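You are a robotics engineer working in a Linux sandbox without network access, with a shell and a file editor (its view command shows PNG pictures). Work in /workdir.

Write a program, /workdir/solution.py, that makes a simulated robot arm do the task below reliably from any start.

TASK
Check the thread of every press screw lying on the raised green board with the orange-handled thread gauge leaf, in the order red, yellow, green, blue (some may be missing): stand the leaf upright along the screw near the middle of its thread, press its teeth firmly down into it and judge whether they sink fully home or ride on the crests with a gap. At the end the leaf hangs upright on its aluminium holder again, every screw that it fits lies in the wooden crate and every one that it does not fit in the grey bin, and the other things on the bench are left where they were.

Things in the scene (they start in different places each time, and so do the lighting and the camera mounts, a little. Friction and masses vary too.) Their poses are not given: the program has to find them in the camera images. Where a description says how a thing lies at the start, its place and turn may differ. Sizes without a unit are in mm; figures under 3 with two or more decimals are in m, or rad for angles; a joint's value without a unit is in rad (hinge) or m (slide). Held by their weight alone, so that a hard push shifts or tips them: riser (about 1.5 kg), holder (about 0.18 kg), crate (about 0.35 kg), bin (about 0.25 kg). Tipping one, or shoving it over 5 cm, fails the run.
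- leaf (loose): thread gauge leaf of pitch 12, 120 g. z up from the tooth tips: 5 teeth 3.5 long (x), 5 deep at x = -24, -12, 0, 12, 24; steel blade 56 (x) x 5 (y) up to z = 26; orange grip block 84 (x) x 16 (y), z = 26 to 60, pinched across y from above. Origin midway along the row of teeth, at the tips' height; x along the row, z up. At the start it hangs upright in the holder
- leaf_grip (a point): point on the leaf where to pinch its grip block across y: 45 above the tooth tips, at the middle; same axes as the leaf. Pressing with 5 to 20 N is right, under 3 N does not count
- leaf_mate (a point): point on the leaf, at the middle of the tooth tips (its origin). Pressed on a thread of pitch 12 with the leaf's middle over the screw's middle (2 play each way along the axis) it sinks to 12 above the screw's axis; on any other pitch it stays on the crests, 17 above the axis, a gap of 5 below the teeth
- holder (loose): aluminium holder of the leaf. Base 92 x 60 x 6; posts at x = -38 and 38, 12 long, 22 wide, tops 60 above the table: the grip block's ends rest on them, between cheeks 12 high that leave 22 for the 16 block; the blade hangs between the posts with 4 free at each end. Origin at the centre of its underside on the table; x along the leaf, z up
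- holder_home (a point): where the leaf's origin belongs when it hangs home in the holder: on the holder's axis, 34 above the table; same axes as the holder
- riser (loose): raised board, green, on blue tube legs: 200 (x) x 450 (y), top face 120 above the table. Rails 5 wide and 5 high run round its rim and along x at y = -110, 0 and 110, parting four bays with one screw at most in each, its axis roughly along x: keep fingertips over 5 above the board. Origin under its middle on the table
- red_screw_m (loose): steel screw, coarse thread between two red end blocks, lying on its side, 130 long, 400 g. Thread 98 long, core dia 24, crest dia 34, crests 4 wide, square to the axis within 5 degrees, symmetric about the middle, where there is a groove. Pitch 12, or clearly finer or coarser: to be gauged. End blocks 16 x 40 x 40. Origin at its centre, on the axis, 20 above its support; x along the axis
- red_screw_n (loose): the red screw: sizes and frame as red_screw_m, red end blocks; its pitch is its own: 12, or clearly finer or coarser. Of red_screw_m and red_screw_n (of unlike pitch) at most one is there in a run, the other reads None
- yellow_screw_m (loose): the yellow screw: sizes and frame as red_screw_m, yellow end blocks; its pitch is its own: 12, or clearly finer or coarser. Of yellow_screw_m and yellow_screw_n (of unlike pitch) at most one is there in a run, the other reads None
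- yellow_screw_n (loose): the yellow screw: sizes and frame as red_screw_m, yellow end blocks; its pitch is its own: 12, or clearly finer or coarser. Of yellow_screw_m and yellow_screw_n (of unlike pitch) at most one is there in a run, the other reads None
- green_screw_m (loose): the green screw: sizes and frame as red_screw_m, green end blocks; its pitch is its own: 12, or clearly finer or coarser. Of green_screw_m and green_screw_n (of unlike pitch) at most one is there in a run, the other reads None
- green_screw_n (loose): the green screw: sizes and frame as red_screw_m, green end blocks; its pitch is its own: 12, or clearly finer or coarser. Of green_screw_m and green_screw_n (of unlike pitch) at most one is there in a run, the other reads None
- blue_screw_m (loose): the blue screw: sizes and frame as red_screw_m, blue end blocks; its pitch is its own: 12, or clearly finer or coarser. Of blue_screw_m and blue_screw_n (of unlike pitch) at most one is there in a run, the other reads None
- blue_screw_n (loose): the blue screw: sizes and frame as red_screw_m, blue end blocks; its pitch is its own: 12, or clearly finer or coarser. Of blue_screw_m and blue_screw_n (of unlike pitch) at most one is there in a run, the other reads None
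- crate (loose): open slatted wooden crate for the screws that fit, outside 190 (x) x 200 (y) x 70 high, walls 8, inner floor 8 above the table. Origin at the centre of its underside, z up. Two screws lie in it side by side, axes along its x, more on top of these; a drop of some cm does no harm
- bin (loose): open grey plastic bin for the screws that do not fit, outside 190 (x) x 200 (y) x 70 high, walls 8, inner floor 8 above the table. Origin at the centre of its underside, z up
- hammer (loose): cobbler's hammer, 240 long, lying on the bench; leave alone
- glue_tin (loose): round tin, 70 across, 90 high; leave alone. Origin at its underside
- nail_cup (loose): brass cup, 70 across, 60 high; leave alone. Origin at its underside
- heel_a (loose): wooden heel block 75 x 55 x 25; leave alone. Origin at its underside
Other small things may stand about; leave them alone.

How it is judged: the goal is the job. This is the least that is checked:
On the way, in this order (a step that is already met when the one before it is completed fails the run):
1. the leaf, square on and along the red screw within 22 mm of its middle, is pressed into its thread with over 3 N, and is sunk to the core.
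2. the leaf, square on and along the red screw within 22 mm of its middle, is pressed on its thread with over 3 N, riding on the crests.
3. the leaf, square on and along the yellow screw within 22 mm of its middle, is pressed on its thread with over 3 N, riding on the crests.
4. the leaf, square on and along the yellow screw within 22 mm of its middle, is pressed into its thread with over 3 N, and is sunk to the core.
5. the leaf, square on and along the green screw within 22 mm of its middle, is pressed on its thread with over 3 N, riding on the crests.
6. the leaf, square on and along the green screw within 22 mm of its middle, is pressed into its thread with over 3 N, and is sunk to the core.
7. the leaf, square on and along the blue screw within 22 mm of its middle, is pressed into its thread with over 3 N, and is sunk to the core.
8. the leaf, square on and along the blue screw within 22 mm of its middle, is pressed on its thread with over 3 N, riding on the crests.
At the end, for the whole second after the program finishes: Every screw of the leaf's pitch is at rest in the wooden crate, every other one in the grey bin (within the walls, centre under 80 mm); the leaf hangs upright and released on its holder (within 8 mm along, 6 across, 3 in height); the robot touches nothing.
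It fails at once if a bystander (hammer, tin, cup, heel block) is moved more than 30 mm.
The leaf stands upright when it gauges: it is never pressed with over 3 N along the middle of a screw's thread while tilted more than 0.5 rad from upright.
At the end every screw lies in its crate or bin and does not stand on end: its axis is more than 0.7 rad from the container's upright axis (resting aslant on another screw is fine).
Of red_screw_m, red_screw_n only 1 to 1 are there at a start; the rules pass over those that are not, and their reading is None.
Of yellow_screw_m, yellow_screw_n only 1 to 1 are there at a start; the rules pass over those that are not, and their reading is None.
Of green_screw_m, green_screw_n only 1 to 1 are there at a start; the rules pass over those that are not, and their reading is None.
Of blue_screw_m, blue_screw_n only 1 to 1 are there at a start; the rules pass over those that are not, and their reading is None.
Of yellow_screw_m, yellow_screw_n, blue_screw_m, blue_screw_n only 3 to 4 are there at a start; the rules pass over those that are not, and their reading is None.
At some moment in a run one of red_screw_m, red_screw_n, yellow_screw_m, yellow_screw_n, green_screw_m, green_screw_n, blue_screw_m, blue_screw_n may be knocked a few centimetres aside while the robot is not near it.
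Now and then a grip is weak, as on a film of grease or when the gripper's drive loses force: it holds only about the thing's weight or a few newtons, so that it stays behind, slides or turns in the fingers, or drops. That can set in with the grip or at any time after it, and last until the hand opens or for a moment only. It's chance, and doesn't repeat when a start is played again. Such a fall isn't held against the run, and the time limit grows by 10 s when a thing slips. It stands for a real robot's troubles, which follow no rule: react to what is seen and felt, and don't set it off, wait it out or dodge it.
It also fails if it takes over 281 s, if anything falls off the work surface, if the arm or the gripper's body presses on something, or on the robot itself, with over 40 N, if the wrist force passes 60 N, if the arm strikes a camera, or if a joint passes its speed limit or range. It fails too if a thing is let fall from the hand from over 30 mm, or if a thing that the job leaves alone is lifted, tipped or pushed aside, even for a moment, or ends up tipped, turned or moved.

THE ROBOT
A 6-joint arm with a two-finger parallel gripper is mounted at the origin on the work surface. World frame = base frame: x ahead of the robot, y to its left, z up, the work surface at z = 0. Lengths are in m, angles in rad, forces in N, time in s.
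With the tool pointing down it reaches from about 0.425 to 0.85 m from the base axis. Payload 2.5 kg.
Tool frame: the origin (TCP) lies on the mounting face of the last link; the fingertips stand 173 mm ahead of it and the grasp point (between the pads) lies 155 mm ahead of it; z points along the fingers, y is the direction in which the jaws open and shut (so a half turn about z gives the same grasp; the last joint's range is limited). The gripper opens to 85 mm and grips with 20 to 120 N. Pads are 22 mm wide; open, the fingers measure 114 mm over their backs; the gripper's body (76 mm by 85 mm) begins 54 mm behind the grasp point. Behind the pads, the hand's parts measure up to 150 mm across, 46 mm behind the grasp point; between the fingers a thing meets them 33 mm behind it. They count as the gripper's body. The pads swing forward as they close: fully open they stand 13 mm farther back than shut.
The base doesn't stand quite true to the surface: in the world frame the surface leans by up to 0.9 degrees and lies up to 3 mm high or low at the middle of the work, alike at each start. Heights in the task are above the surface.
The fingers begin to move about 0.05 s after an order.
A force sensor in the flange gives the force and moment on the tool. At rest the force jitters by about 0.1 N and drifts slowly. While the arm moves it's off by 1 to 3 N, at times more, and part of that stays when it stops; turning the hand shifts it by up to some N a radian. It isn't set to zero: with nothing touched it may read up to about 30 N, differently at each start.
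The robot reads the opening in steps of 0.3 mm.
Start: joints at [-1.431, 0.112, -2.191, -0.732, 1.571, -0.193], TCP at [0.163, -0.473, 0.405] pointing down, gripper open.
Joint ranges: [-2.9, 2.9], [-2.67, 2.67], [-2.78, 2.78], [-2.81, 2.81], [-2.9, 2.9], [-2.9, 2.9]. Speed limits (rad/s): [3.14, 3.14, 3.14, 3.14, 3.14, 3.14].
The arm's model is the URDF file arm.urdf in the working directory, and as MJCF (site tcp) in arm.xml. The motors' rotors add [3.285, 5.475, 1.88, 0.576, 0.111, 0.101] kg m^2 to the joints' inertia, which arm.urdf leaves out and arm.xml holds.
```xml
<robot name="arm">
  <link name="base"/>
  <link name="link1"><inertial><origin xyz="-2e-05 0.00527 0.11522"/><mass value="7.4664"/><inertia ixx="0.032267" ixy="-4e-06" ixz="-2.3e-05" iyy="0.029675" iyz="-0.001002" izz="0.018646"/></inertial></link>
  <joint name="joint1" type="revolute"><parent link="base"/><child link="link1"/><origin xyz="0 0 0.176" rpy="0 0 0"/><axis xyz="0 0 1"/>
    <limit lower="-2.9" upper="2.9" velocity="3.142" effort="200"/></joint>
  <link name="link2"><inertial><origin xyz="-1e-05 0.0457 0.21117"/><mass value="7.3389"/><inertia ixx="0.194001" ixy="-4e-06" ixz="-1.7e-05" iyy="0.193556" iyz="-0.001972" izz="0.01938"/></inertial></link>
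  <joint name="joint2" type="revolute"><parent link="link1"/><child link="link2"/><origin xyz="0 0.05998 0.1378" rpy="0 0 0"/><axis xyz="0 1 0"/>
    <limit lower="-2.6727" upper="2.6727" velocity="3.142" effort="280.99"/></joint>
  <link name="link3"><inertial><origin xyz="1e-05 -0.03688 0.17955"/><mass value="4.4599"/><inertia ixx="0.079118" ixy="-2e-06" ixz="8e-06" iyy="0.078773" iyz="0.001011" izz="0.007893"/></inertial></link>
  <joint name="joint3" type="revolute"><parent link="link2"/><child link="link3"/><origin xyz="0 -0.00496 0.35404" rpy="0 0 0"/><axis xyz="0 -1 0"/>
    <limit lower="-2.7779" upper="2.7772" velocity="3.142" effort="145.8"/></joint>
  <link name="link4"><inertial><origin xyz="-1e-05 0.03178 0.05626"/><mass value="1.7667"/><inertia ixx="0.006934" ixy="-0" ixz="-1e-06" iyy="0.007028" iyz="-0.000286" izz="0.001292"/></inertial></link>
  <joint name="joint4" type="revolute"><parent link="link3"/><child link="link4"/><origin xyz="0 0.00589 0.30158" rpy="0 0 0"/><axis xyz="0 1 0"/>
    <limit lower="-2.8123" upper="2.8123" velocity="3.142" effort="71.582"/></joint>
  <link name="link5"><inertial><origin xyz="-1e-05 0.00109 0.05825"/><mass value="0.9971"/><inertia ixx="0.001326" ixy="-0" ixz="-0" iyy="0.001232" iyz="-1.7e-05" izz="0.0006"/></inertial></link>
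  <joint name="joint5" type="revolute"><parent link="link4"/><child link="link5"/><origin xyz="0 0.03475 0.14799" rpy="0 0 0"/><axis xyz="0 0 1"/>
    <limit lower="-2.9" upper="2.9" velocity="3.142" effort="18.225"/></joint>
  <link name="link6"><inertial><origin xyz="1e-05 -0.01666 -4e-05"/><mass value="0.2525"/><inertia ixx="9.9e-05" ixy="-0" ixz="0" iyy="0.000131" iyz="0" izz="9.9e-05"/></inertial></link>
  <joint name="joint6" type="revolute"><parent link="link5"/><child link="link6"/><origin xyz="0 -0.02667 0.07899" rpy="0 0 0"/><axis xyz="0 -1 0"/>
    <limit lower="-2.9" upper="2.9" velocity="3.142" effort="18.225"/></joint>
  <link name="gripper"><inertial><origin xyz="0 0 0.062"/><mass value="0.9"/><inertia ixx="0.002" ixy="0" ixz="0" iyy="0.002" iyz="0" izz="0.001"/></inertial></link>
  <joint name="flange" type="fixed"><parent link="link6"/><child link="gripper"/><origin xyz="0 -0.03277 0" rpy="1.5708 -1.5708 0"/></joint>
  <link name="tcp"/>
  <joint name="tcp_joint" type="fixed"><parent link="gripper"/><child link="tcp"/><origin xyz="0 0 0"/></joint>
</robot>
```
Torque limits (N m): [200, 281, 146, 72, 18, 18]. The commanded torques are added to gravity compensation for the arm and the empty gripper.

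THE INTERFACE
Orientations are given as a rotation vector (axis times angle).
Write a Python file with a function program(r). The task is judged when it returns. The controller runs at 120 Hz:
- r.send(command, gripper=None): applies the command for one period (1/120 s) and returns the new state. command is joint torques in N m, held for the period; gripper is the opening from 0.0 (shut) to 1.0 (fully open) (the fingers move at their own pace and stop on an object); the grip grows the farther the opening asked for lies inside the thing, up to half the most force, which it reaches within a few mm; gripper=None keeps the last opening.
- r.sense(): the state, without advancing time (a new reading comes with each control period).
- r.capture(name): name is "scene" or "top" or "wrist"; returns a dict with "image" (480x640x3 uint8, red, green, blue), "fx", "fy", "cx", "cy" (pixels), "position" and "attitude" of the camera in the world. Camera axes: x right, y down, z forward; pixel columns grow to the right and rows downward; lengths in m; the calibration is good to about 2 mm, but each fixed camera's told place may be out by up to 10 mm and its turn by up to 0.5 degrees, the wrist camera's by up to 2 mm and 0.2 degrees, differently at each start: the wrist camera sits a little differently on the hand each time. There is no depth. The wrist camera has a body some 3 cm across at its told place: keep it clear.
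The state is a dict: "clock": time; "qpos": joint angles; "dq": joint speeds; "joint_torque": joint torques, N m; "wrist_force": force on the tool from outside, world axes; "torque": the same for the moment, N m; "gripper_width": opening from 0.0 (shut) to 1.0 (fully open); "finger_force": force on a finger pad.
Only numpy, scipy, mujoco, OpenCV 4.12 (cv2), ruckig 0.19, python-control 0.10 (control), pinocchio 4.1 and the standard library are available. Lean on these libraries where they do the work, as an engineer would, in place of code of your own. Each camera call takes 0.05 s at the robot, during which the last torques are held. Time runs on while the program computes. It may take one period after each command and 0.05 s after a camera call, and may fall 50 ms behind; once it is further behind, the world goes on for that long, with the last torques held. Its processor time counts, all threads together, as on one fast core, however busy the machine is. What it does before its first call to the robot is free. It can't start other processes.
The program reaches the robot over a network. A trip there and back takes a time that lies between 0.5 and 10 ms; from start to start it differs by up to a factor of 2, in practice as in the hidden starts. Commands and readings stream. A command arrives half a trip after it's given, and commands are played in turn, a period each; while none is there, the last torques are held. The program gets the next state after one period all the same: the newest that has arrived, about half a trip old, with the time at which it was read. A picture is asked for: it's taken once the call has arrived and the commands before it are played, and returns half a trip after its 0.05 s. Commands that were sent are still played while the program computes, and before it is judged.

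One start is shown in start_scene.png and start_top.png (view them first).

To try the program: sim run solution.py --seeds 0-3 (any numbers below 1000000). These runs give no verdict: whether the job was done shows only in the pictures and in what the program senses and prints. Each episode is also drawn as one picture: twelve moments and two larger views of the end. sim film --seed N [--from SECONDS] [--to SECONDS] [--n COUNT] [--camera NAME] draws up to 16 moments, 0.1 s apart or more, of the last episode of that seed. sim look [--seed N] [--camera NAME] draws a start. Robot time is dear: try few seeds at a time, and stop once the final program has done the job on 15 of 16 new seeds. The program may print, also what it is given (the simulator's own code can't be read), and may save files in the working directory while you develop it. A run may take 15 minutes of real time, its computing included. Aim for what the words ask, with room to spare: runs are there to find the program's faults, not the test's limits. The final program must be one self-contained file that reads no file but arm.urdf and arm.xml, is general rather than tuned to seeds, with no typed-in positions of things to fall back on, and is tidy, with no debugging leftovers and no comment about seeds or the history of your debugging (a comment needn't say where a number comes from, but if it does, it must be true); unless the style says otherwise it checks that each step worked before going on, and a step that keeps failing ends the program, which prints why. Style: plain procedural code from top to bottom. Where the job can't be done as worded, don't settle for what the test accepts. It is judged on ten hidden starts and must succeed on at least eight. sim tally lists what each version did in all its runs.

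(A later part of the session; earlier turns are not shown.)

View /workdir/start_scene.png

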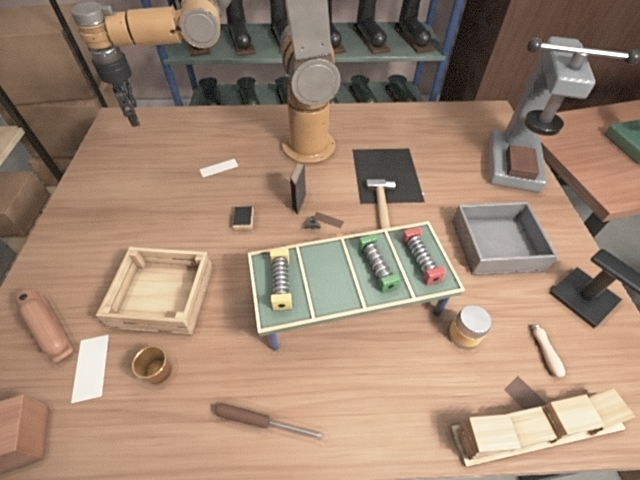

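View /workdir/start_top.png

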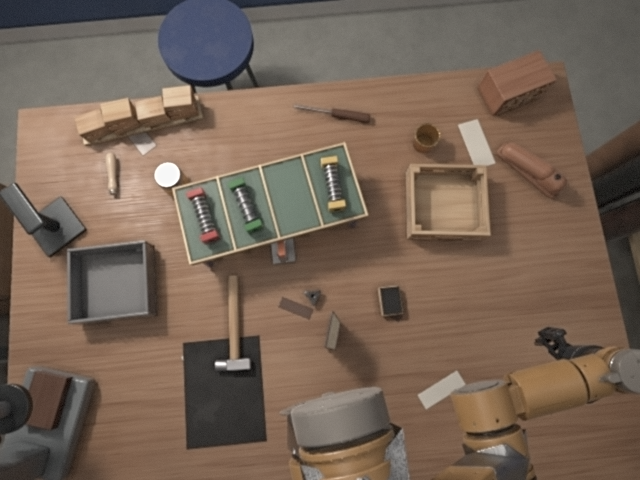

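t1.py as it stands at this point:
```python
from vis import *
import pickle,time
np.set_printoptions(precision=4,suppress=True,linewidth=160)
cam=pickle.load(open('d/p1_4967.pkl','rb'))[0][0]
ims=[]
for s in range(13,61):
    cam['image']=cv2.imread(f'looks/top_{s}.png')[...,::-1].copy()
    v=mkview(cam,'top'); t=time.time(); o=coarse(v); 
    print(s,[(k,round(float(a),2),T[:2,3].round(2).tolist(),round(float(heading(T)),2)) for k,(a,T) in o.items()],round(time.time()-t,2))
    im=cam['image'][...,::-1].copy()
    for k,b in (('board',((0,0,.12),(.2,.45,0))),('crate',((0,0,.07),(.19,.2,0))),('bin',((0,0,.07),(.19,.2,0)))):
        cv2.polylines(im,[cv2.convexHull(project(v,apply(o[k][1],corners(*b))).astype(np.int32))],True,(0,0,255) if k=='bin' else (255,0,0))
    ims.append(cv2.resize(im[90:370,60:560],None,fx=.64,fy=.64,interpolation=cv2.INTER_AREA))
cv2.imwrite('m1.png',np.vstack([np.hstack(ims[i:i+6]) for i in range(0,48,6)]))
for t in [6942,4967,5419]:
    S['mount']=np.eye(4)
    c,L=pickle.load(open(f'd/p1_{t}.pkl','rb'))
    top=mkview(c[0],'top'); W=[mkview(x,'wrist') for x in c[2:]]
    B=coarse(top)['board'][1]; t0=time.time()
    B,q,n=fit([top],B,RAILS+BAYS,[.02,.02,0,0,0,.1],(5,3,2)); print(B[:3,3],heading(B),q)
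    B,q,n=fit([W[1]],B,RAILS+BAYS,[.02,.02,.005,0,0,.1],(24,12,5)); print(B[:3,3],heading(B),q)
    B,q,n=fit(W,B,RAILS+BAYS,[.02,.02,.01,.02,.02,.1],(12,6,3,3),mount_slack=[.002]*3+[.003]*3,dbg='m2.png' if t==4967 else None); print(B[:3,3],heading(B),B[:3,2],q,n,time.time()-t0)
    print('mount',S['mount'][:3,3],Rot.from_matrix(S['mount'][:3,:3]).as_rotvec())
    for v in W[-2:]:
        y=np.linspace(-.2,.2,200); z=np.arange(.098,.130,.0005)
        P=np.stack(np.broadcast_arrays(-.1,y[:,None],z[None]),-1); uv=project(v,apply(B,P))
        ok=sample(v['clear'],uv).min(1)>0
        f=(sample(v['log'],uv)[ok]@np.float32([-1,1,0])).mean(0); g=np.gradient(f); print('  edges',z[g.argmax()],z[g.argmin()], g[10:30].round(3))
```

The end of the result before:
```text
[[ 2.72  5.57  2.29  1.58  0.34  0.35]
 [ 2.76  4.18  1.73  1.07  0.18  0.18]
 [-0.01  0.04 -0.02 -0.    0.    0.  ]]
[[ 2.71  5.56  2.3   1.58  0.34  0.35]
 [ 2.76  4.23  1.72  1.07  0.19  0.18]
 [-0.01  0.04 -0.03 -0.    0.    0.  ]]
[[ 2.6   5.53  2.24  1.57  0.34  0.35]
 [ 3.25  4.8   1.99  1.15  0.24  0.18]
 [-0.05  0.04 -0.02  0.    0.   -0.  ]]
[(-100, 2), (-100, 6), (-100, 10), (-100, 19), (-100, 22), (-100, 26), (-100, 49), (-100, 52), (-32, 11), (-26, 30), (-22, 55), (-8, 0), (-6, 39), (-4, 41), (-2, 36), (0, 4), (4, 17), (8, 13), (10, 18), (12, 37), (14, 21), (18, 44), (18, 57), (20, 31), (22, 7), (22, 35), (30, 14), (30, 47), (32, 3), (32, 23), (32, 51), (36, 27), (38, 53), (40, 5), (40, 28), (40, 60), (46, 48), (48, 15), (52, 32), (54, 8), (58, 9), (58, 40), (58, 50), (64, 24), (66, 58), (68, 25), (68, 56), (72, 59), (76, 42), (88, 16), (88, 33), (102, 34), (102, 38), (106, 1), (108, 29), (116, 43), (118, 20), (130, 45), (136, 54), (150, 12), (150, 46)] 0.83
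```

```bash
cd /workdir; cat > part1.py <<'E'
"""Gauge the press screws with the thread gauge leaf and sort them into crate and bin.

Poses are 4x4 matrices, lengths are in metres. The "hand" frame has its origin at the
grasp point, z up the fingers towards the wrist, y along the jaws and x towards the camera.
"""
import itertools

import cv2
import mujoco
import numpy as np
import ruckig
from numpy.linalg import inv, norm
from scipy.optimize import least_squares
from scipy.spatial.transform import Rotation

# ---------------------------------------------------------------- the robot
DT = 1 / 120
GRASP_AHEAD = 0.155
FULL_OPENING = 0.085
COULOMB = np.array([2.7, 5.5, 2.3, 1.6, 0.34, 0.35])    # joint friction, identified from test moves
VISCOUS = np.array([2.8, 4.2, 1.7, 1.1, 0.18, 0.18])
KP, KD, KI = 450.0, 34.0, 2200.0                         # per unit of inertia
TORQUE_LIMIT = np.array([200, 281, 146, 72, 18, 18]) * 0.9
JOINT_MARGIN = 0.05
TRAVEL_HEIGHT = 0.25          # of the grasp point: whatever is carried clears the screws on the board
FINGERS_ROW = 298             # the fingers fill the wrist picture below this row

# ---------------------------------------------------------------- the things; a box is (centre, size)
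BOARD_TOP, SCREW_AXIS, LEAF_HOME = 0.120, 0.020, 0.034
BOARD = ((0, 0, 0.1135), (0.200, 0.450, 0.023))
GRIP_BLOCK = ((0, 0, 0.043), (0.084, 0.016, 0.034))
HOLDER_BASE = ((0, 0, 0.003), (0.092, 0.060, 0.006))
HOLDER_POSTS = [((x, 0, 0.039), (0.014, 0.030, 0.068)) for x in (-0.038, 0.038)]
END_BLOCKS = [((x, 0, 0), (0.016, 0.040, 0.040)) for x in (-0.057, 0.057)]
THREAD = ((0, 0, 0), (0.098, 0.032, 0.030))
RAILS = ([((0, y, 0.1225), (0.190, 0.005, 0.005)) for y in (-0.2225, -0.11, 0, 0.11, 0.2225)]
         + [((x, 0, 0.1225), (0.005, 0.440, 0.005)) for x in (-0.0975, 0.0975)])
# The nearly shut hand: pads, finger links, knuckles, body, camera.
HAND_BOXES = [((0, 0, 0), (0.022, 0.058, 0.036)), ((0, 0, 0.030), (0.040, 0.094, 0.030)),
              ((0, 0, 0.072), (0.040, 0.132, 0.054)), ((0, 0, 0.090), (0.076, 0.085, 0.072)),
              ((0.073, -0.018, 0.126), (0.034, 0.034, 0.034))]
LEAF_MASS, SCREW_MASS = 0.12, 0.4

# Colours as weights on (red, green, blue); each is large on the thing that it is named for.
COLOURS = {"red": (1, -1, 0), "yellow": (0, 1, -1), "green": (-0.5, 1, -0.5), "blue": (-0.5, -0.5, 1)}
BRIGHT, GREY, BOARD_GREEN = (0.4, 0.4, 0.2), (-1, 0, 1), (-1, 1, 0)
ORANGE, PALE_WOOD = (1, -2, 1), (-1, 2, -1)

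MODEL = mujoco.MjModel.from_xml_path("arm.xml")
MODEL.opt.gravity[:] = 0      # the robot compensates gravity itself
DATA = mujoco.MjData(MODEL)
cv2.setNumThreads(1)

arm = {}                      # the robot, its last state and the controller's memory
world = {}                    # what has been measured so far


# ================================================================ geometry
def pose(x=0.0, y=0.0, z=0.0, yaw=0.0, pitch=0.0, roll=0.0):
    T = np.eye(4)
    T[:3, :3] = Rotation.from_euler("ZYX", [yaw, pitch, roll]).as_matrix()
    T[:3, 3] = x, y, z
    return T


def from_vector(v):
    """Pose from a shift followed by a rotation vector."""
    T = np.eye(4)
    T[:3, :3] = cv2.Rodrigues(np.array(v[3:6], float))[0]
    T[:3, 3] = v[:3]
    return T


def to_vector(T):
    return np.r_[T[:3, 3], Rotation.from_matrix(T[:3, :3]).as_rotvec()]


def apply(T, points):
    return np.asarray(points) @ T[:3, :3].T + T[:3, 3]


def heading(T):
    return np.arctan2(T[1, 0], T[0, 0])


def box_points(box, steps=(-0.5, 0.5)):
    return np.array(box[0]) + np.array(list(itertools.product(steps, repeat=3))) * box[1]


def level(T, height):
    """T set square to the bench at a height above it, with its place and heading kept."""
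    local = inv(world["bench"]) @ T
    return world["bench"] @ pose(local[0, 3], local[1, 3], height, heading(local))


def height_of(T):
    return (inv(world["bench"]) @ T)[2, 3]


def facing_out(T):
    """T or its half turn, whichever has x pointing away from the robot's base."""
    return T if T[:2, 0] @ T[:2, 3] >= 0 else T @ pose(yaw=np.pi)


# ================================================================ arm control
def hand_pose(q):
    DATA.qpos[:] = q
    mujoco.mj_kinematics(MODEL, DATA)
    T = np.eye(4)
    T[:3, :3] = DATA.site_xmat[0].reshape(3, 3) * (1, -1, -1)
    T[:3, 3] = DATA.site_xpos[0] - GRASP_AHEAD * T[:3, 2]
    return T


def pose_and_jacobian(q):
    T = hand_pose(q)
    mujoco.mj_comPos(MODEL, DATA)
    J = np.zeros((6, 6))
    mujoco.mj_jac(MODEL, DATA, J[:3], J[3:], T[:3, 3].copy(), MODEL.site_bodyid[0])
    return T, J


def solve_joints(T, q, rounds):
    """Newton steps from q towards the hand pose T; also returns the error before the last step."""
    for _ in range(rounds):
        now, J = pose_and_jacobian(q)
        error = np.r_[T[:3, 3] - now[:3, 3], cv2.Rodrigues(T[:3, :3] @ now[:3, :3].T)[0].ravel()]
        change = np.linalg.solve(J.T @ J + 1e-7 * np.eye(6), J.T @ error)
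        q = q + change / max(1.0, np.abs(change).max() / 0.3)
        if norm(error) < 1e-5:
            break
    return q, norm(error)


def joints_for(T):
    """Elbow-up joint angles for the hand pose T, or None if it is out of reach."""
    bearing = np.arctan2(T[1, 3], T[0, 3]) - 0.2
    q, error = solve_joints(T, np.array([bearing, 0.4, -1.9, -0.73, np.pi / 2, bearing - heading(T)]), 40)
    inside = np.all(np.abs(q) < MODEL.jnt_range[:, 1] - JOINT_MARGIN)
    return q if error < 1e-4 and inside and q[2] < -0.25 else None


def hand():
    return hand_pose(arm["state"]["qpos"])


def opening():
    return arm["state"]["gripper_width"] * FULL_OPENING


def send(torque):
    """One control period; the weight of what is carried is added to the torques."""
    J = pose_and_jacobian(arm["state"]["qpos"])[1]
    torque = np.clip(torque + J[2] * arm["load"] * 9.81, -TORQUE_LIMIT, TORQUE_LIMIT)
    arm["state"] = arm["robot"].send(torque, arm["jaws"] / FULL_OPENING)
    arm["force"] = arm["force"] + 0.3 * (arm["state"]["wrist_force"] - arm["force"])


def rest():
    """Leave the arm standing on its joint friction, so that nothing moves while the program computes."""
    send(np.zeros(6))
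    arm["target"] = None


def target_joints():
    """The joint target; after a rest it starts afresh from where the arm stands."""
    if arm["target"] is None:
        send(np.zeros(6))
        arm.update(target=arm["state"]["qpos"].copy(), speed=np.zeros(6), integral=np.zeros(6))
    return arm["target"]


def servo(q_next, integrate=True):
    """One period of computed-torque control towards q_next."""
    q_target = target_joints()
    q, dq = arm["state"]["qpos"], arm["state"]["dq"]
    speed = (q_next - q_target) / DT
    error = q_target - arm["speed"] * DT - q         # the reading is about a period old
    if integrate:
        arm["integral"] += error * DT
    DATA.qpos[:], DATA.qvel[:] = q, speed
    DATA.qacc[:] = (np.clip((speed - arm["speed"]) / DT, -10, 10)
                    + KP * error + KD * (arm["speed"] - dq) + KI * arm["integral"])
    mujoco.mj_inverse(MODEL, DATA)
    torque = DATA.qfrc_inverse + 0.85 * COULOMB * np.tanh(speed / 0.004) + VISCOUS * speed
    arm.update(target=q_next, speed=speed)
    send(torque)


def hold(seconds, integrate=True):
    """Stand still; returns the mean wrist force over the last half of the time."""
    forces = []
    for _ in range(round(seconds / DT)):
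        servo(target_joints(), integrate)
        forces.append(arm["state"]["wrist_force"])
    return np.mean(forces[len(forces) // 2:], axis=0)


def progress(speed, acceleration):
    """Jerk-limited samples from 0 to 1, one for each control period."""
    goal, trajectory = ruckig.InputParameter(1), ruckig.Trajectory(1)
    goal.target_position = [1.0]
    goal.max_velocity, goal.max_acceleration, goal.max_jerk = [speed], [acceleration], [8 * acceleration]
    ruckig.Ruckig(1).calculate(goal, trajectory)
    for t in np.arange(DT, trajectory.duration + DT, DT):
        yield trajectory.at_time(min(t, trajectory.duration))[0][0]


def move_line(T, speed=0.25, limit=15.0, zero=None):
    """Move the hand straight to T. Returns False if the force changed by over `limit` and stopped it."""
    if joints_for(T) is None:
        raise RuntimeError(f"the hand can't reach {T[:3, 3].round(3)}")
    start = hand_pose(target_joints())
    zero = arm["force"] if zero is None else zero
    way = to_vector(inv(start) @ T)
    length = max(norm(way[:3]), 0.2 * norm(way[3:]), 1e-4)
    for share in progress(speed / length, min(1.0, 8 * speed) / length):
        servo(solve_joints(start @ from_vector(share * way), arm["target"], 2)[0])
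        if norm(arm["force"] - zero) > limit:
            return False
    return True


def move_clear(T, speed=0.25):
    """A straight move on which nothing should be touched."""
    if not move_line(T, speed):
        raise RuntimeError(f"the hand met something unexpected at {hand()[:3, 3].round(3)}")


def rise(height=TRAVEL_HEIGHT):
    now = hand_pose(target_joints())
    if height_of(now) < height - 0.002:
        move_clear(world["bench"] @ pose(z=height - height_of(now)) @ inv(world["bench"]) @ now)


def travel(T):
    """Swing through free space to T, which is about at travel height or above."""
    goal = joints_for(T)
    if goal is None:
        raise RuntimeError(f"the hand can't reach {T[:3, 3].round(3)}")
    rise(min(TRAVEL_HEIGHT, height_of(T)))
    start = target_joints()
    length = max(np.abs((goal - start) * (1, 1, 1, 0.8, 0.6, 0.55)).max(), 1e-3)
    for share in progress(1.0 / length, (1.8 if arm["load"] else 2.8) / length):
        servo(start + share * (goal - start))


def go_above(T):
    travel(world["bench"] @ pose(z=TRAVEL_HEIGHT - height_of(T)) @ inv(world["bench"]) @ T)


def set_jaws(width):
    """Order an opening and wait until the fingers have stopped."""
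    arm["jaws"] = width
    hold(0.15)
    for _ in range(25):
        before = opening()
        hold(0.1)
        if abs(opening() - before) < 0.0004:
            break


def touch_down(T, force, speed=0.01):
    """Creep towards T until the hand bears on something with `force`, at rest. False if it reached T instead."""
    zero = hold(0.25)
    for _ in range(6):
        if move_line(T, speed, force, zero):
            return False
        if norm(hold(0.2, integrate=False) - zero) > 0.75 * force:
            return True
        speed = 0.004
    return False


# ================================================================ pictures
def take_picture(name):
    hold(0.2)
    rest()
    shot = arm["robot"].capture(name)
    return make_view(name, shot)


def make_view(name, shot):
    rgb = cv2.GaussianBlur(shot["image"].astype(np.float32), (0, 0), 0.6)
    clear = np.ones(rgb.shape[:2], np.uint8)
    if name == "wrist":
        clear[FINGERS_ROW:] = 0
    return {"name": name, "rgb": rgb, "log": np.log(rgb + 10), "clear": clear,
            "K": np.array([[shot["fx"], 0, shot["cx"]], [0, shot["fy"], shot["cy"]], [0, 0, 1]]),
            "told": from_vector(np.r_[shot["position"], shot["attitude"]])}


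def camera_pose(view):
    return view["told"] @ world["mount_error"] if view["name"] == "wrist" else view["told"]


def project(view, points):
    p = apply(inv(camera_pose(view)), points) @ view["K"].T
    return p[..., :2] / np.maximum(p[..., 2:], 1e-3)


def without(view, T, *boxes):
    """The view with the pixels struck out that boxes at pose T cover."""
    clear = view["clear"].copy()
    for box in boxes:
        pixels = project(view, apply(T, box_points(box))).clip(-1e4, 1e4).round().astype(np.int32)
        cv2.fillConvexPoly(clear, cv2.convexHull(pixels), 0)
    return dict(view, clear=cv2.erode(clear, np.ones((3, 3), np.uint8)))


def shade(view, colour):
    """How much each pixel has of a colour, whatever the brightness of the light."""
    return view["log"] @ np.float32(colour)


def against_bench(view, colour):
    """The same, counted from the picture's median, which is the bench top."""
    value = shade(view, colour)
    return value - np.median(value[view["clear"] > 0])


def plan_view(view, picture, T, half_size, cell):
    """A picture of the view resampled on the plane z = 0 of T and indexed [x, y]; 0 where it isn't seen."""
    nx, ny = (round(h / cell) for h in half_size)
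    grid = np.array([[0, cell, -cell * nx], [cell, 0, -cell * ny], [0, 0, 0], [0, 0, 1]])
    H = view["K"] @ (inv(camera_pose(view)) @ T @ grid)[:3]
    return cv2.warpPerspective(np.float32(picture * view["clear"]), H, (2 * ny + 1, 2 * nx + 1),
                               flags=cv2.WARP_INVERSE_MAP | cv2.INTER_LINEAR)


def stencil(rectangles, yaw, cell):
    """Kernel that sums the means over rectangles (weight, x, y, length, width), turned by yaw."""
    reach = max(np.hypot(abs(x) + a / 2, abs(y) + b / 2) for _, x, y, a, b in rectangles)
    n = int(reach / cell) + 1
    gx, gy = np.mgrid[-n:n + 1, -n:n + 1].astype(np.float32) * cell
    u, v = gx * np.cos(yaw) + gy * np.sin(yaw), gy * np.cos(yaw) - gx * np.sin(yaw)
    return np.float32(sum(weight * cell ** 2 / (a * b) * np.clip((a / 2 - abs(u - x)) / cell + 0.5, 0, 1)
                          * np.clip((b / 2 - abs(v - y)) / cell + 0.5, 0, 1) for weight, x, y, a, b in rectangles))


def patch(length, width, border, x=0.0):
    """Rectangles for: the mean over a patch less the mean over a border round it."""
    inner, outer = length * width, (length + 2 * border) * (width + 2 * border)
    return [(outer / (outer - inner), x, 0, length, width),
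            (-outer / (outer - inner), x, 0, length + 2 * border, width + 2 * border)]


def best_match(layers, yaws, cell, combine=sum):
    """Best score and planar pose over all places and yaws, for layers (plan view, rectangles)."""
    best = (-np.inf, 0, 0, 0)
    for yaw in yaws:
        score = combine([cv2.filter2D(plan, -1, stencil(rectangles, yaw, cell), borderType=cv2.BORDER_CONSTANT)
                         for plan, rectangles in layers])
        i, j = np.unravel_index(score.argmax(), score.shape)
        best = max(best, (score[i, j], (i - score.shape[0] // 2) * cell, (j - score.shape[1] // 2) * cell, yaw))
    return best[0], pose(best[1], best[2], 0, best[3])


def outline(view, T, box, top_only):
    """Points on the silhouette of a box, in the box's frame, and their outward directions in the picture."""
    corners = box_points(box)
    pixels = project(view, apply(T, corners))
    hull = cv2.convexHull(pixels.astype(np.float32), returnPoints=False).ravel()
    points, normals = [np.zeros((0, 3))], [np.zeros((0, 2))]
    for a, b in zip(hull, np.roll(hull, -1)):
        along = pixels[b] - pixels[a]
        count = min(int(norm(along) / 3), 50)
        if count == 0 or (top_only and min(corners[a, 2], corners[b, 2]) < corners[:, 2].max()):
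            continue
        normal = np.array([along[1], -along[0]]) / norm(along)
        points.append(np.linspace(corners[a], corners[b], count + 2)[1:-1])
        normals.append(np.tile(normal * np.sign(normal @ (pixels[a] - pixels.mean(0))), (count, 1)))
    return np.vstack(points), np.vstack(normals)


def find_edges(view, T, box, colour, top_only, radius):
    """Where the colour falls off, within `radius` pixels of a box's outline; also how many points were in sight."""
    points, normals = outline(view, T, box, top_only)
    if len(points) == 0:
        return points, normals, normals, 0
    pixels = project(view, apply(T, points))
    steps = np.arange(-radius - 1, radius + 1.1, 0.5)
    lines = np.float32(pixels[:, None] + steps[:, None] * normals[:, None])
    near = abs(steps) <= 2
    in_sight = cv2.remap(view["clear"], lines, None, cv2.INTER_NEAREST) > 0
    value = cv2.remap(view["rgb"], lines, None, cv2.INTER_LINEAR) @ np.float32(colour)
    fall = (value[:, :-4] - value[:, 4:]) * (in_sight[:, :-4] & in_sight[:, 4:])
    steps = steps[2:-2]
    k = (fall * (1 - 0.3 * (steps / radius) ** 2)).argmax(1).clip(1, len(steps) - 2)
    before, peak, after = (fall[np.arange(len(k)), k + d] for d in (-1, 0, 1))
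    seen = in_sight[:, near].all(1)
    good = seen & (peak > 6) & (peak >= before) & (peak >= after)
    offset = steps[k] + 0.25 * (before - after) / np.minimum(before - 2 * peak + after, -1e-6)
    return points[good], normals[good], (pixels + offset[:, None] * normals)[good], seen.sum()


def fit_pose(T, parts, slack, radii, mount_slack=(0,) * 6):
    """Refine T so that the outlines of parts (view, box, colour, top_only) fall on edges in the pictures.

    `slack` is how far each of the six coordinates may be out (0: fixed); with `mount_slack` the
    wrist camera's place on the hand is refined too. Returns the pose and the share of edges found.
    """
    slack = np.r_[slack, mount_slack]
    free = slack > 0
    start, mount = T, world["mount_error"]

    def poses(u):
        change = np.zeros(12)
        change[free] = u * slack[free]
        world["mount_error"] = mount @ from_vector(change[6:])
        return start @ from_vector(change[:6])

    def misses(u):
        T = poses(u)
        return np.concatenate([((project(view, apply(T, points)) - pixels) * normals).sum(1)
                               for view, points, normals, pixels in measured])

    def robust(u):
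        miss = misses(u)
        return np.r_[miss / np.sqrt(1 + (2 * miss / radius) ** 2), 3 * u]

    u = np.zeros(free.sum())
    for radius in radii:
        edges = [find_edges(view, T, *part, radius) for view, *part in parts]
        measured = [(group[0][0][0], *(np.vstack([e[k] for _, e in group]) for k in range(3)))
                    for group in (list(g) for _, g in itertools.groupby(zip(parts, edges), lambda p: id(p[0][0])))]
        u = least_squares(robust, u, max_nfev=6, xtol=1e-3, ftol=1e-3).x
        T = poses(u)
    return T, (abs(misses(u)) < 1.5).sum() / max(sum(e[3] for e in edges), 20)


# ================================================================ finding things
def planar(shift, turn):
    return (shift, shift, 0, 0, 0, turn)


def rail_parts(views):
    return [(view, rail, (1, 0, 0), True) for view in views for rail in RAILS]


def search_area(height):
    """Centre and half size of the bench that the arm can reach ahead of it."""
    return world["bench"] @ pose(0.55, 0, height), (0.4, 0.72)


def spot_board(top):
    centre, half = search_area(BOARD_TOP)
    plan = plan_view(top, np.clip(against_bench(top, BOARD_GREEN) / 0.15 - 1, 0, 1), centre, half, 0.006)
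    score, place = best_match([(plan, patch(0.2, 0.45, 0.025))], np.arange(-1.55, 1.56, 0.05), 0.006)
    board, share = fit_pose(level(centre @ place, 0), rail_parts([top]), planar(0.02, 0.1), (7, 4, 2))
    if score < 0.3 or share < 0.5:
        raise RuntimeError("the green board isn't to be seen")
    return board


def container_layers(views, name, centre, half, cell):
    """Layers for a crate or bin: its colour against the bench, and its light rim."""
    colour, contrast = (GREY, 0.3) if name == "bin" else (PALE_WOOD, 0.06)
    rim = [(0.8 * sign, side * (0.091 + out), 0, 0.008, 0.17) for side in (-1, 1) for sign, out in ((1, 0), (-1, 0.009))]
    rim += [(0.8 * sign, 0, side * (0.096 + out), 0.16, 0.008) for side in (-1, 1) for sign, out in ((1, 0), (-1, 0.009))]
    tint, light = 0, 0
    for view in views:
        bright = shade(view, BRIGHT)
        bright = np.clip(bright - cv2.blur(bright, (25, 25)), -0.25, 0.25)
        tint += plan_view(view, np.clip(against_bench(view, colour) / contrast, -0.3, 1), centre, half, cell)
        light += plan_view(view, bright, centre, half, cell)
    return [(tint / len(views), patch(0.19, 0.2, 0.025)), (light / len(views), rim)]


def spot_containers(top):
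    """Rough poses of the bin and the crate."""
    centre, half = search_area(0.07)
    top = without(top, world["board"], BOARD)
    found = {}
    for name in ("bin", "crate"):
        layers = container_layers([top], name, centre, half, 0.005)
        score, place = best_match(layers, np.arange(-0.78, 0.79, 0.06), 0.005)
        if score < 0.5:
            raise RuntimeError(f"the {name} isn't to be seen")
        found[name] = level(centre @ place, 0)
        top = without(top, found[name], ((0, 0, 0.035), (0.21, 0.22, 0.07)))
        world.setdefault('dbg',{})[name]=score
    return found


def spot_holder(views):
    """Rough pose of the holder with the leaf in it, of which the board may hide much; None if not seen."""
    centre, half, cell = level(world["board"] @ pose(-0.15), 0), (0.2, 0.33), 0.003
    metal, orange = 0, 0
    for view in views:
        view = without(view, world["board"], BOARD)
        is_orange = np.clip(against_bench(view, ORANGE) / 0.06 - 0.7, 0, 1) * (shade(view, COLOURS["red"]) > 0.3)
        is_metal = np.clip(against_bench(view, GREY) / 0.15 - 1, -1, 1) * (1 - is_orange)
        is_metal = np.where(against_bench(view, BRIGHT) < -0.6, np.minimum(is_metal, 0), is_metal)
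        metal += plan_view(view, is_metal, centre @ pose(z=0.006), half, cell)
        orange += plan_view(view, is_orange, centre @ pose(z=0.088), half, cell)
    layers = [(metal, [(2.0, 0, 0, 0.092, 0.06)]), (np.maximum(metal, 0), [(2.0, 0, 0, 0.092, 0.06), (-4.2, 0, 0, 0.122, 0.09), (2.0, 0, 0, 0.092, 0.06)]),
              (orange, patch(0.084, 0.018, 0.012))]
    score, place = best_match(layers, np.arange(-1.0, 1.01, 0.07), cell)
    world.setdefault('dbg',{})['holder']=score
    return centre @ place


def fit_holder(views, holder, leaf=None):
    """The holder's pose from its base plate, and the share of its edges found."""
    parts = []
    for view in views:
        view = without(without(view, world["board"], BOARD), holder, *HOLDER_POSTS)
        view = view if leaf is None else without(view, leaf, GRIP_BLOCK)
        parts.append((view, HOLDER_BASE, GREY, False))
    return fit_pose(holder, parts, planar(0.01, 0.15), (10, 5, 3))


def fit_hanging_leaf(views, leaf):
    parts = [(without(view, world["board"], BOARD), GRIP_BLOCK, COLOURS["red"], True) for view in views]
    return fit_pose(leaf, parts, planar(0.006, 0.1), (10, 5, 3))


def colour_mask(view, name):
    """0 to 1: how surely a pixel has the colour of a screw's end blocks."""
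    r, g, b = (view["log"][..., k] for k in range(3))
    margin = {"red": np.minimum(r - g - 0.42, 0.2 - (g - b)), "yellow": np.minimum(g - b - 0.3, 0.24 - (r - g)),
              "green": np.minimum(g - r - 0.15, g - b - 0.24), "blue": np.minimum(b - r - 0.25, b - g - 0.2)}[name]
    return np.clip(margin / 0.06 + 0.5, 0, 1)


def spot_screw(view, name, centre, half, cell, yaws):
    """Score (0 to 1) and rough pose of a screw whose axis lies on the plane z = 0 of `centre`."""
    plan = plan_view(view, colour_mask(view, name), centre @ pose(z=0.012), half, cell)
    layers = [(plan, [(1.3, x, 0, 0.018, 0.04), (-0.8, x, 0, 0.03, 0.052)]) for x in (-0.057, 0.057)]
    score, place = best_match(layers, yaws, cell, lambda scores: np.minimum(*scores) + 0.2 * sum(scores))
    return score, centre @ place


def fit_screw(views, name, screw, slack, radii=(12, 6, 3)):
    parts = []
    for view in views:
        view = without(view, screw, THREAD)
        parts += [(view, block, COLOURS[name], False) for block in END_BLOCKS]
    return fit_pose(screw, parts, slack, radii)
E
cat > dbg.py <<'E'
import cv2,numpy as np
def draw(P,view,items,scale=2):
    im=cv2.resize(np.uint8(view['rgb'].clip(0,255))[...,::-1],None,fx=scale,fy=scale,interpolation=cv2.INTER_CUBIC)
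    for T,box in items:
        c=(P.project(view,P.apply(T,P.box_points(box)))+.5)*scale-.5
        for a in range(8):
            for k in (1,2,4):
                if not a&k: cv2.line(im,tuple((c[a]*8).clip(-1e5,1e5).astype(int)),tuple((c[a|k]*8).clip(-1e5,1e5).astype(int)),(255,0,0) if a&1 else (0,255,0),1,cv2.LINE_AA,3)
    return im
def grid(ims,n,f):
    ims=list(ims)
    while len(ims)%n: ims.append(ims[0]*0)
    cv2.imwrite(f,np.vstack([np.hstack(ims[i:i+n]) for i in range(0,len(ims),n)]))
E
cat > t4.py <<'E'
import part1 as P
from part1 import *
from dbg import *
import pickle,time
np.set_printoptions(precision=4,suppress=True,linewidth=160)
cam=pickle.load(open('d/p1_4967.pkl','rb'))[0][0]
ims=[]
for s in range(0,61):
    cam['image']=cv2.imread(f'looks/top_{s}.png')[...,::-1].copy()
    world.clear();world.update(bench=np.eye(4),mount_error=np.eye(4))
    v=make_view('top',cam); t=time.time()
    try:
        world['board']=B=spot_board(v); C=spot_containers(v); H=spot_holder([v])
    except RuntimeError as e: print(s,e); continue
    sc=[spot_screw(v,n,B@pose(z=.14),(.13,.26),.003,np.arange(-.5,.51,.1)) for n in COLOURS]
    print(s,{k:round(float(x),2) for k,x in world['dbg'].items()},[round(float(a),2) for a,_ in sc],'s',round(-100-1000*(inv(B)@H)[0,3]),round(time.time()-t,2))
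    box=((0,0,.07),(.19,.2,0))
    im=draw(P,v,[(B,BOARD),(C['bin'],box),(C['crate'],box),(H,HOLDER_BASE)],1)
    im=cv2.resize(im[90:370,60:560],None,fx=.55,fy=.55,interpolation=cv2.INTER_AREA);cv2.putText(im,str(s),(5,20),0,.7,(255,255,255),2);ims.append(im)
grid(ims,7,'m1.png')
E
python3 t4.py
```

View /workdir/m1.png

```text
0 {'bin': 1.14, 'crate': 1.25, 'holder': 2.23} [0.68, 0.84, 0.9, 0.0] s 224 1.07
1 {'bin': 1.48, 'crate': 1.44, 'holder': 2.64} [0.91, 0.85, 0.96, 1.04] s 209 1.07
2 {'bin': 1.3, 'crate': 1.43, 'holder': 3.09} [0.87, 0.78, 0.93, 1.07] s 8 1.04
3 {'bin': 1.36, 'crate': 1.45, 'holder': 1.94} [0.8, 0.81, 0.89, 0.98] s 35 1.04
4 {'bin': 1.35, 'crate': 1.18, 'holder': 2.91} [0.94, 0.32, 0.91, 0.96] s -10 1.03
5 {'bin': 1.36, 'crate': 1.59, 'holder': 1.68} [0.99, 0.7, 0.76, 1.0] s 44 1.01
6 {'bin': 1.33, 'crate': 1.28, 'holder': 2.82} [0.92, 0.72, 0.89, 1.03] s 185 1.01
7 {'bin': 1.26, 'crate': 1.47, 'holder': 2.66} [0.79, 0.77, 0.98, 1.0] s -37 0.99
8 {'bin': 1.51, 'crate': 0.73, 'holder': 3.28} [0.81, 0.09, 0.74, 0.99] s 83 1.0
9 {'bin': 1.39, 'crate': 1.04, 'holder': 1.74} [0.91, 0.73, 0.99, 0.93] s 56 1.0
10 {'bin': 1.37, 'crate': 1.25, 'holder': 1.35} [0.76, 0.06, 0.76, 1.06] s 209 0.98
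11 {'bin': 1.28, 'crate': 0.72, 'holder': 2.87} [0.89, 0.72, 0.97, 1.06] s -106 0.85
12 {'bin': 1.08, 'crate': 1.02, 'holder': 2.0} [1.0, 0.8, 0.96, 0.0] s 179 0.84
13 {'bin': 1.4, 'crate': 1.08, 'holder': 3.22} [0.71, 0.85, 0.83, 1.0] s -31 0.83
14 {'bin': 1.44, 'crate': 1.25, 'holder': 3.11} [0.89, 0.23, 0.9, 0.98] s 29 0.82
15 {'bin': 1.37, 'crate': 1.27, 'holder': 2.82} [0.62, 0.14, 0.8, 0.98] s 92 0.97
16 {'bin': 1.59, 'crate': 1.41, 'holder': 2.86} [0.88, 0.72, 0.85, 1.06] s 206 1.0
17 the green board isn't to be seen
18 {'bin': 1.33, 'crate': 1.33, 'holder': 1.69} [0.88, 0.7, 0.9, 1.04] s 206 0.92
19 {'bin': 1.42, 'crate': 1.05, 'holder': 0.53} [0.82, 0.66, 0.79, 0.98] s 26 0.97
20 {'bin': 1.15, 'crate': 1.41, 'holder': 2.99} [0.8, 0.44, 0.9, 1.06] s 164 0.92
21 {'bin': 1.25, 'crate': 0.9, 'holder': 1.57} [0.29, 0.14, 0.84, 1.0] s 218 0.93
22 {'bin': 1.06, 'crate': 1.41, 'holder': 2.32} [1.01, 0.68, 0.85, 1.05] s 236 0.92
23 {'bin': 1.43, 'crate': 1.44, 'holder': 3.06} [0.74, 0.47, 0.85, 1.01] s 137 0.93
24 {'bin': 1.26, 'crate': 1.38, 'holder': 3.17} [0.86, 0.56, 0.82, 0.0] s 206 0.91
25 {'bin': 1.56, 'crate': 1.15, 'holder': 1.54} [0.72, 0.64, 0.82, 0.99] s 68 0.85
26 {'bin': 1.46, 'crate': 1.43, 'holder': 3.08} [0.75, 0.54, 0.83, 1.0] s -106 0.84
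27 {'bin': 1.38, 'crate': 1.59, 'holder': 2.6} [0.9, 0.78, 0.84, 1.08] s 41 0.84
28 {'bin': 1.42, 'crate': 1.22, 'holder': 3.18} [0.77, 0.84, 0.88, 0.98] s -43 0.85
29 the green board isn't to be seen
30 {'bin': 1.27, 'crate': 1.32, 'holder': 1.41} [0.8, 0.74, 0.93, 1.08] s 236 0.85
31 {'bin': 1.39, 'crate': 1.59, 'holder': 1.34} [0.96, 0.79, 0.92, 1.05] s 23 0.83
32 the green board isn't to be seen
33 the green board isn't to be seen
34 {'bin': 1.33, 'crate': 1.15, 'holder': 1.18} [0.74, 0.04, 0.31, 0.99] s 107 0.82
35 {'bin': 1.2, 'crate': 1.02, 'holder': 2.92} [0.77, 0.78, 0.69, 0.84] s 47 0.84
36 {'bin': 0.88, 'crate': 1.59, 'holder': 1.46} [0.79, 0.77, 0.75, 0.93] s 239 0.84
37 {'bin': 1.22, 'crate': 1.44, 'holder': 1.65} [0.93, 0.88, 0.98, 0.99] s 20 0.83
38 {'bin': 1.22, 'crate': 1.44, 'holder': 1.13} [0.83, 0.78, 0.89, 1.05] s 113 0.81
39 {'bin': 1.34, 'crate': 1.17, 'holder': 1.07} [0.8, 0.32, 0.4, 1.06] s -13 0.83
40 {'bin': 1.4, 'crate': 1.51, 'holder': 1.58} [0.83, 0.03, 0.49, 1.06] s 62 0.83
41 {'bin': 1.11, 'crate': 1.4, 'holder': 2.79} [0.4, 0.56, 0.14, 0.91] s 125 0.84
42 {'bin': 1.28, 'crate': 0.97, 'holder': 2.78} [0.65, 0.66, 0.73, 0.97] s 74 0.85
43 the green board isn't to be seen
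44 {'bin': 1.34, 'crate': 1.35, 'holder': 2.94} [0.86, 0.69, 0.94, 1.07] s -106 0.83
45 {'bin': 1.36, 'crate': 1.34, 'holder': 2.08} [0.87, 0.77, 0.93, 0.0] s 137 0.82
46 {'bin': 1.28, 'crate': 1.38, 'holder': 2.15} [0.85, 0.74, 0.91, 0.96] s 194 0.83
47 the green board isn't to be seen
48 the green board isn't to be seen
49 {'bin': 1.27, 'crate': 1.46, 'holder': 0.51} [0.85, 0.13, 0.81, 0.98] s 101 0.85
50 the green board isn't to be seen
51 {'bin': 1.69, 'crate': 1.46, 'holder': 2.7} [0.93, 0.51, 0.94, 1.05] s -55 0.91
52 {'bin': 1.26, 'crate': 0.97, 'holder': 0.3} [0.89, 0.76, 0.96, 1.09] s 251 0.87
53 the green board isn't to be seen
54 {'bin': 1.19, 'crate': 1.31, 'holder': 2.87} [0.63, 0.39, 0.76, 0.76] s 206 0.84
55 {'bin': 1.34, 'crate': 1.22, 'holder': 0.59} [0.92, 0.8, 0.93, 1.02] s -22 0.82
56 {'bin': 1.25, 'crate': 0.67, 'holder': 2.06} [0.85, 0.65, 0.88, 1.03] s 68 0.84
57 {'bin': 1.31, 'crate': 0.99, 'holder': 1.78} [0.94, 0.77, 0.89, 1.07] s 23 0.85
58 {'bin': 1.19, 'crate': 1.55, 'holder': 1.52} [0.87, 0.68, 0.65, 0.89] s 71 0.87
59 {'bin': 1.29, 'crate': 1.3, 'holder': 3.33} [0.82, 0.77, 0.85, 0.0] s -106 0.86
60 {'bin': 1.44, 'crate': 1.34, 'holder': 3.08} [0.8, 0.5, 0.71, 1.0] s 206 0.95
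```

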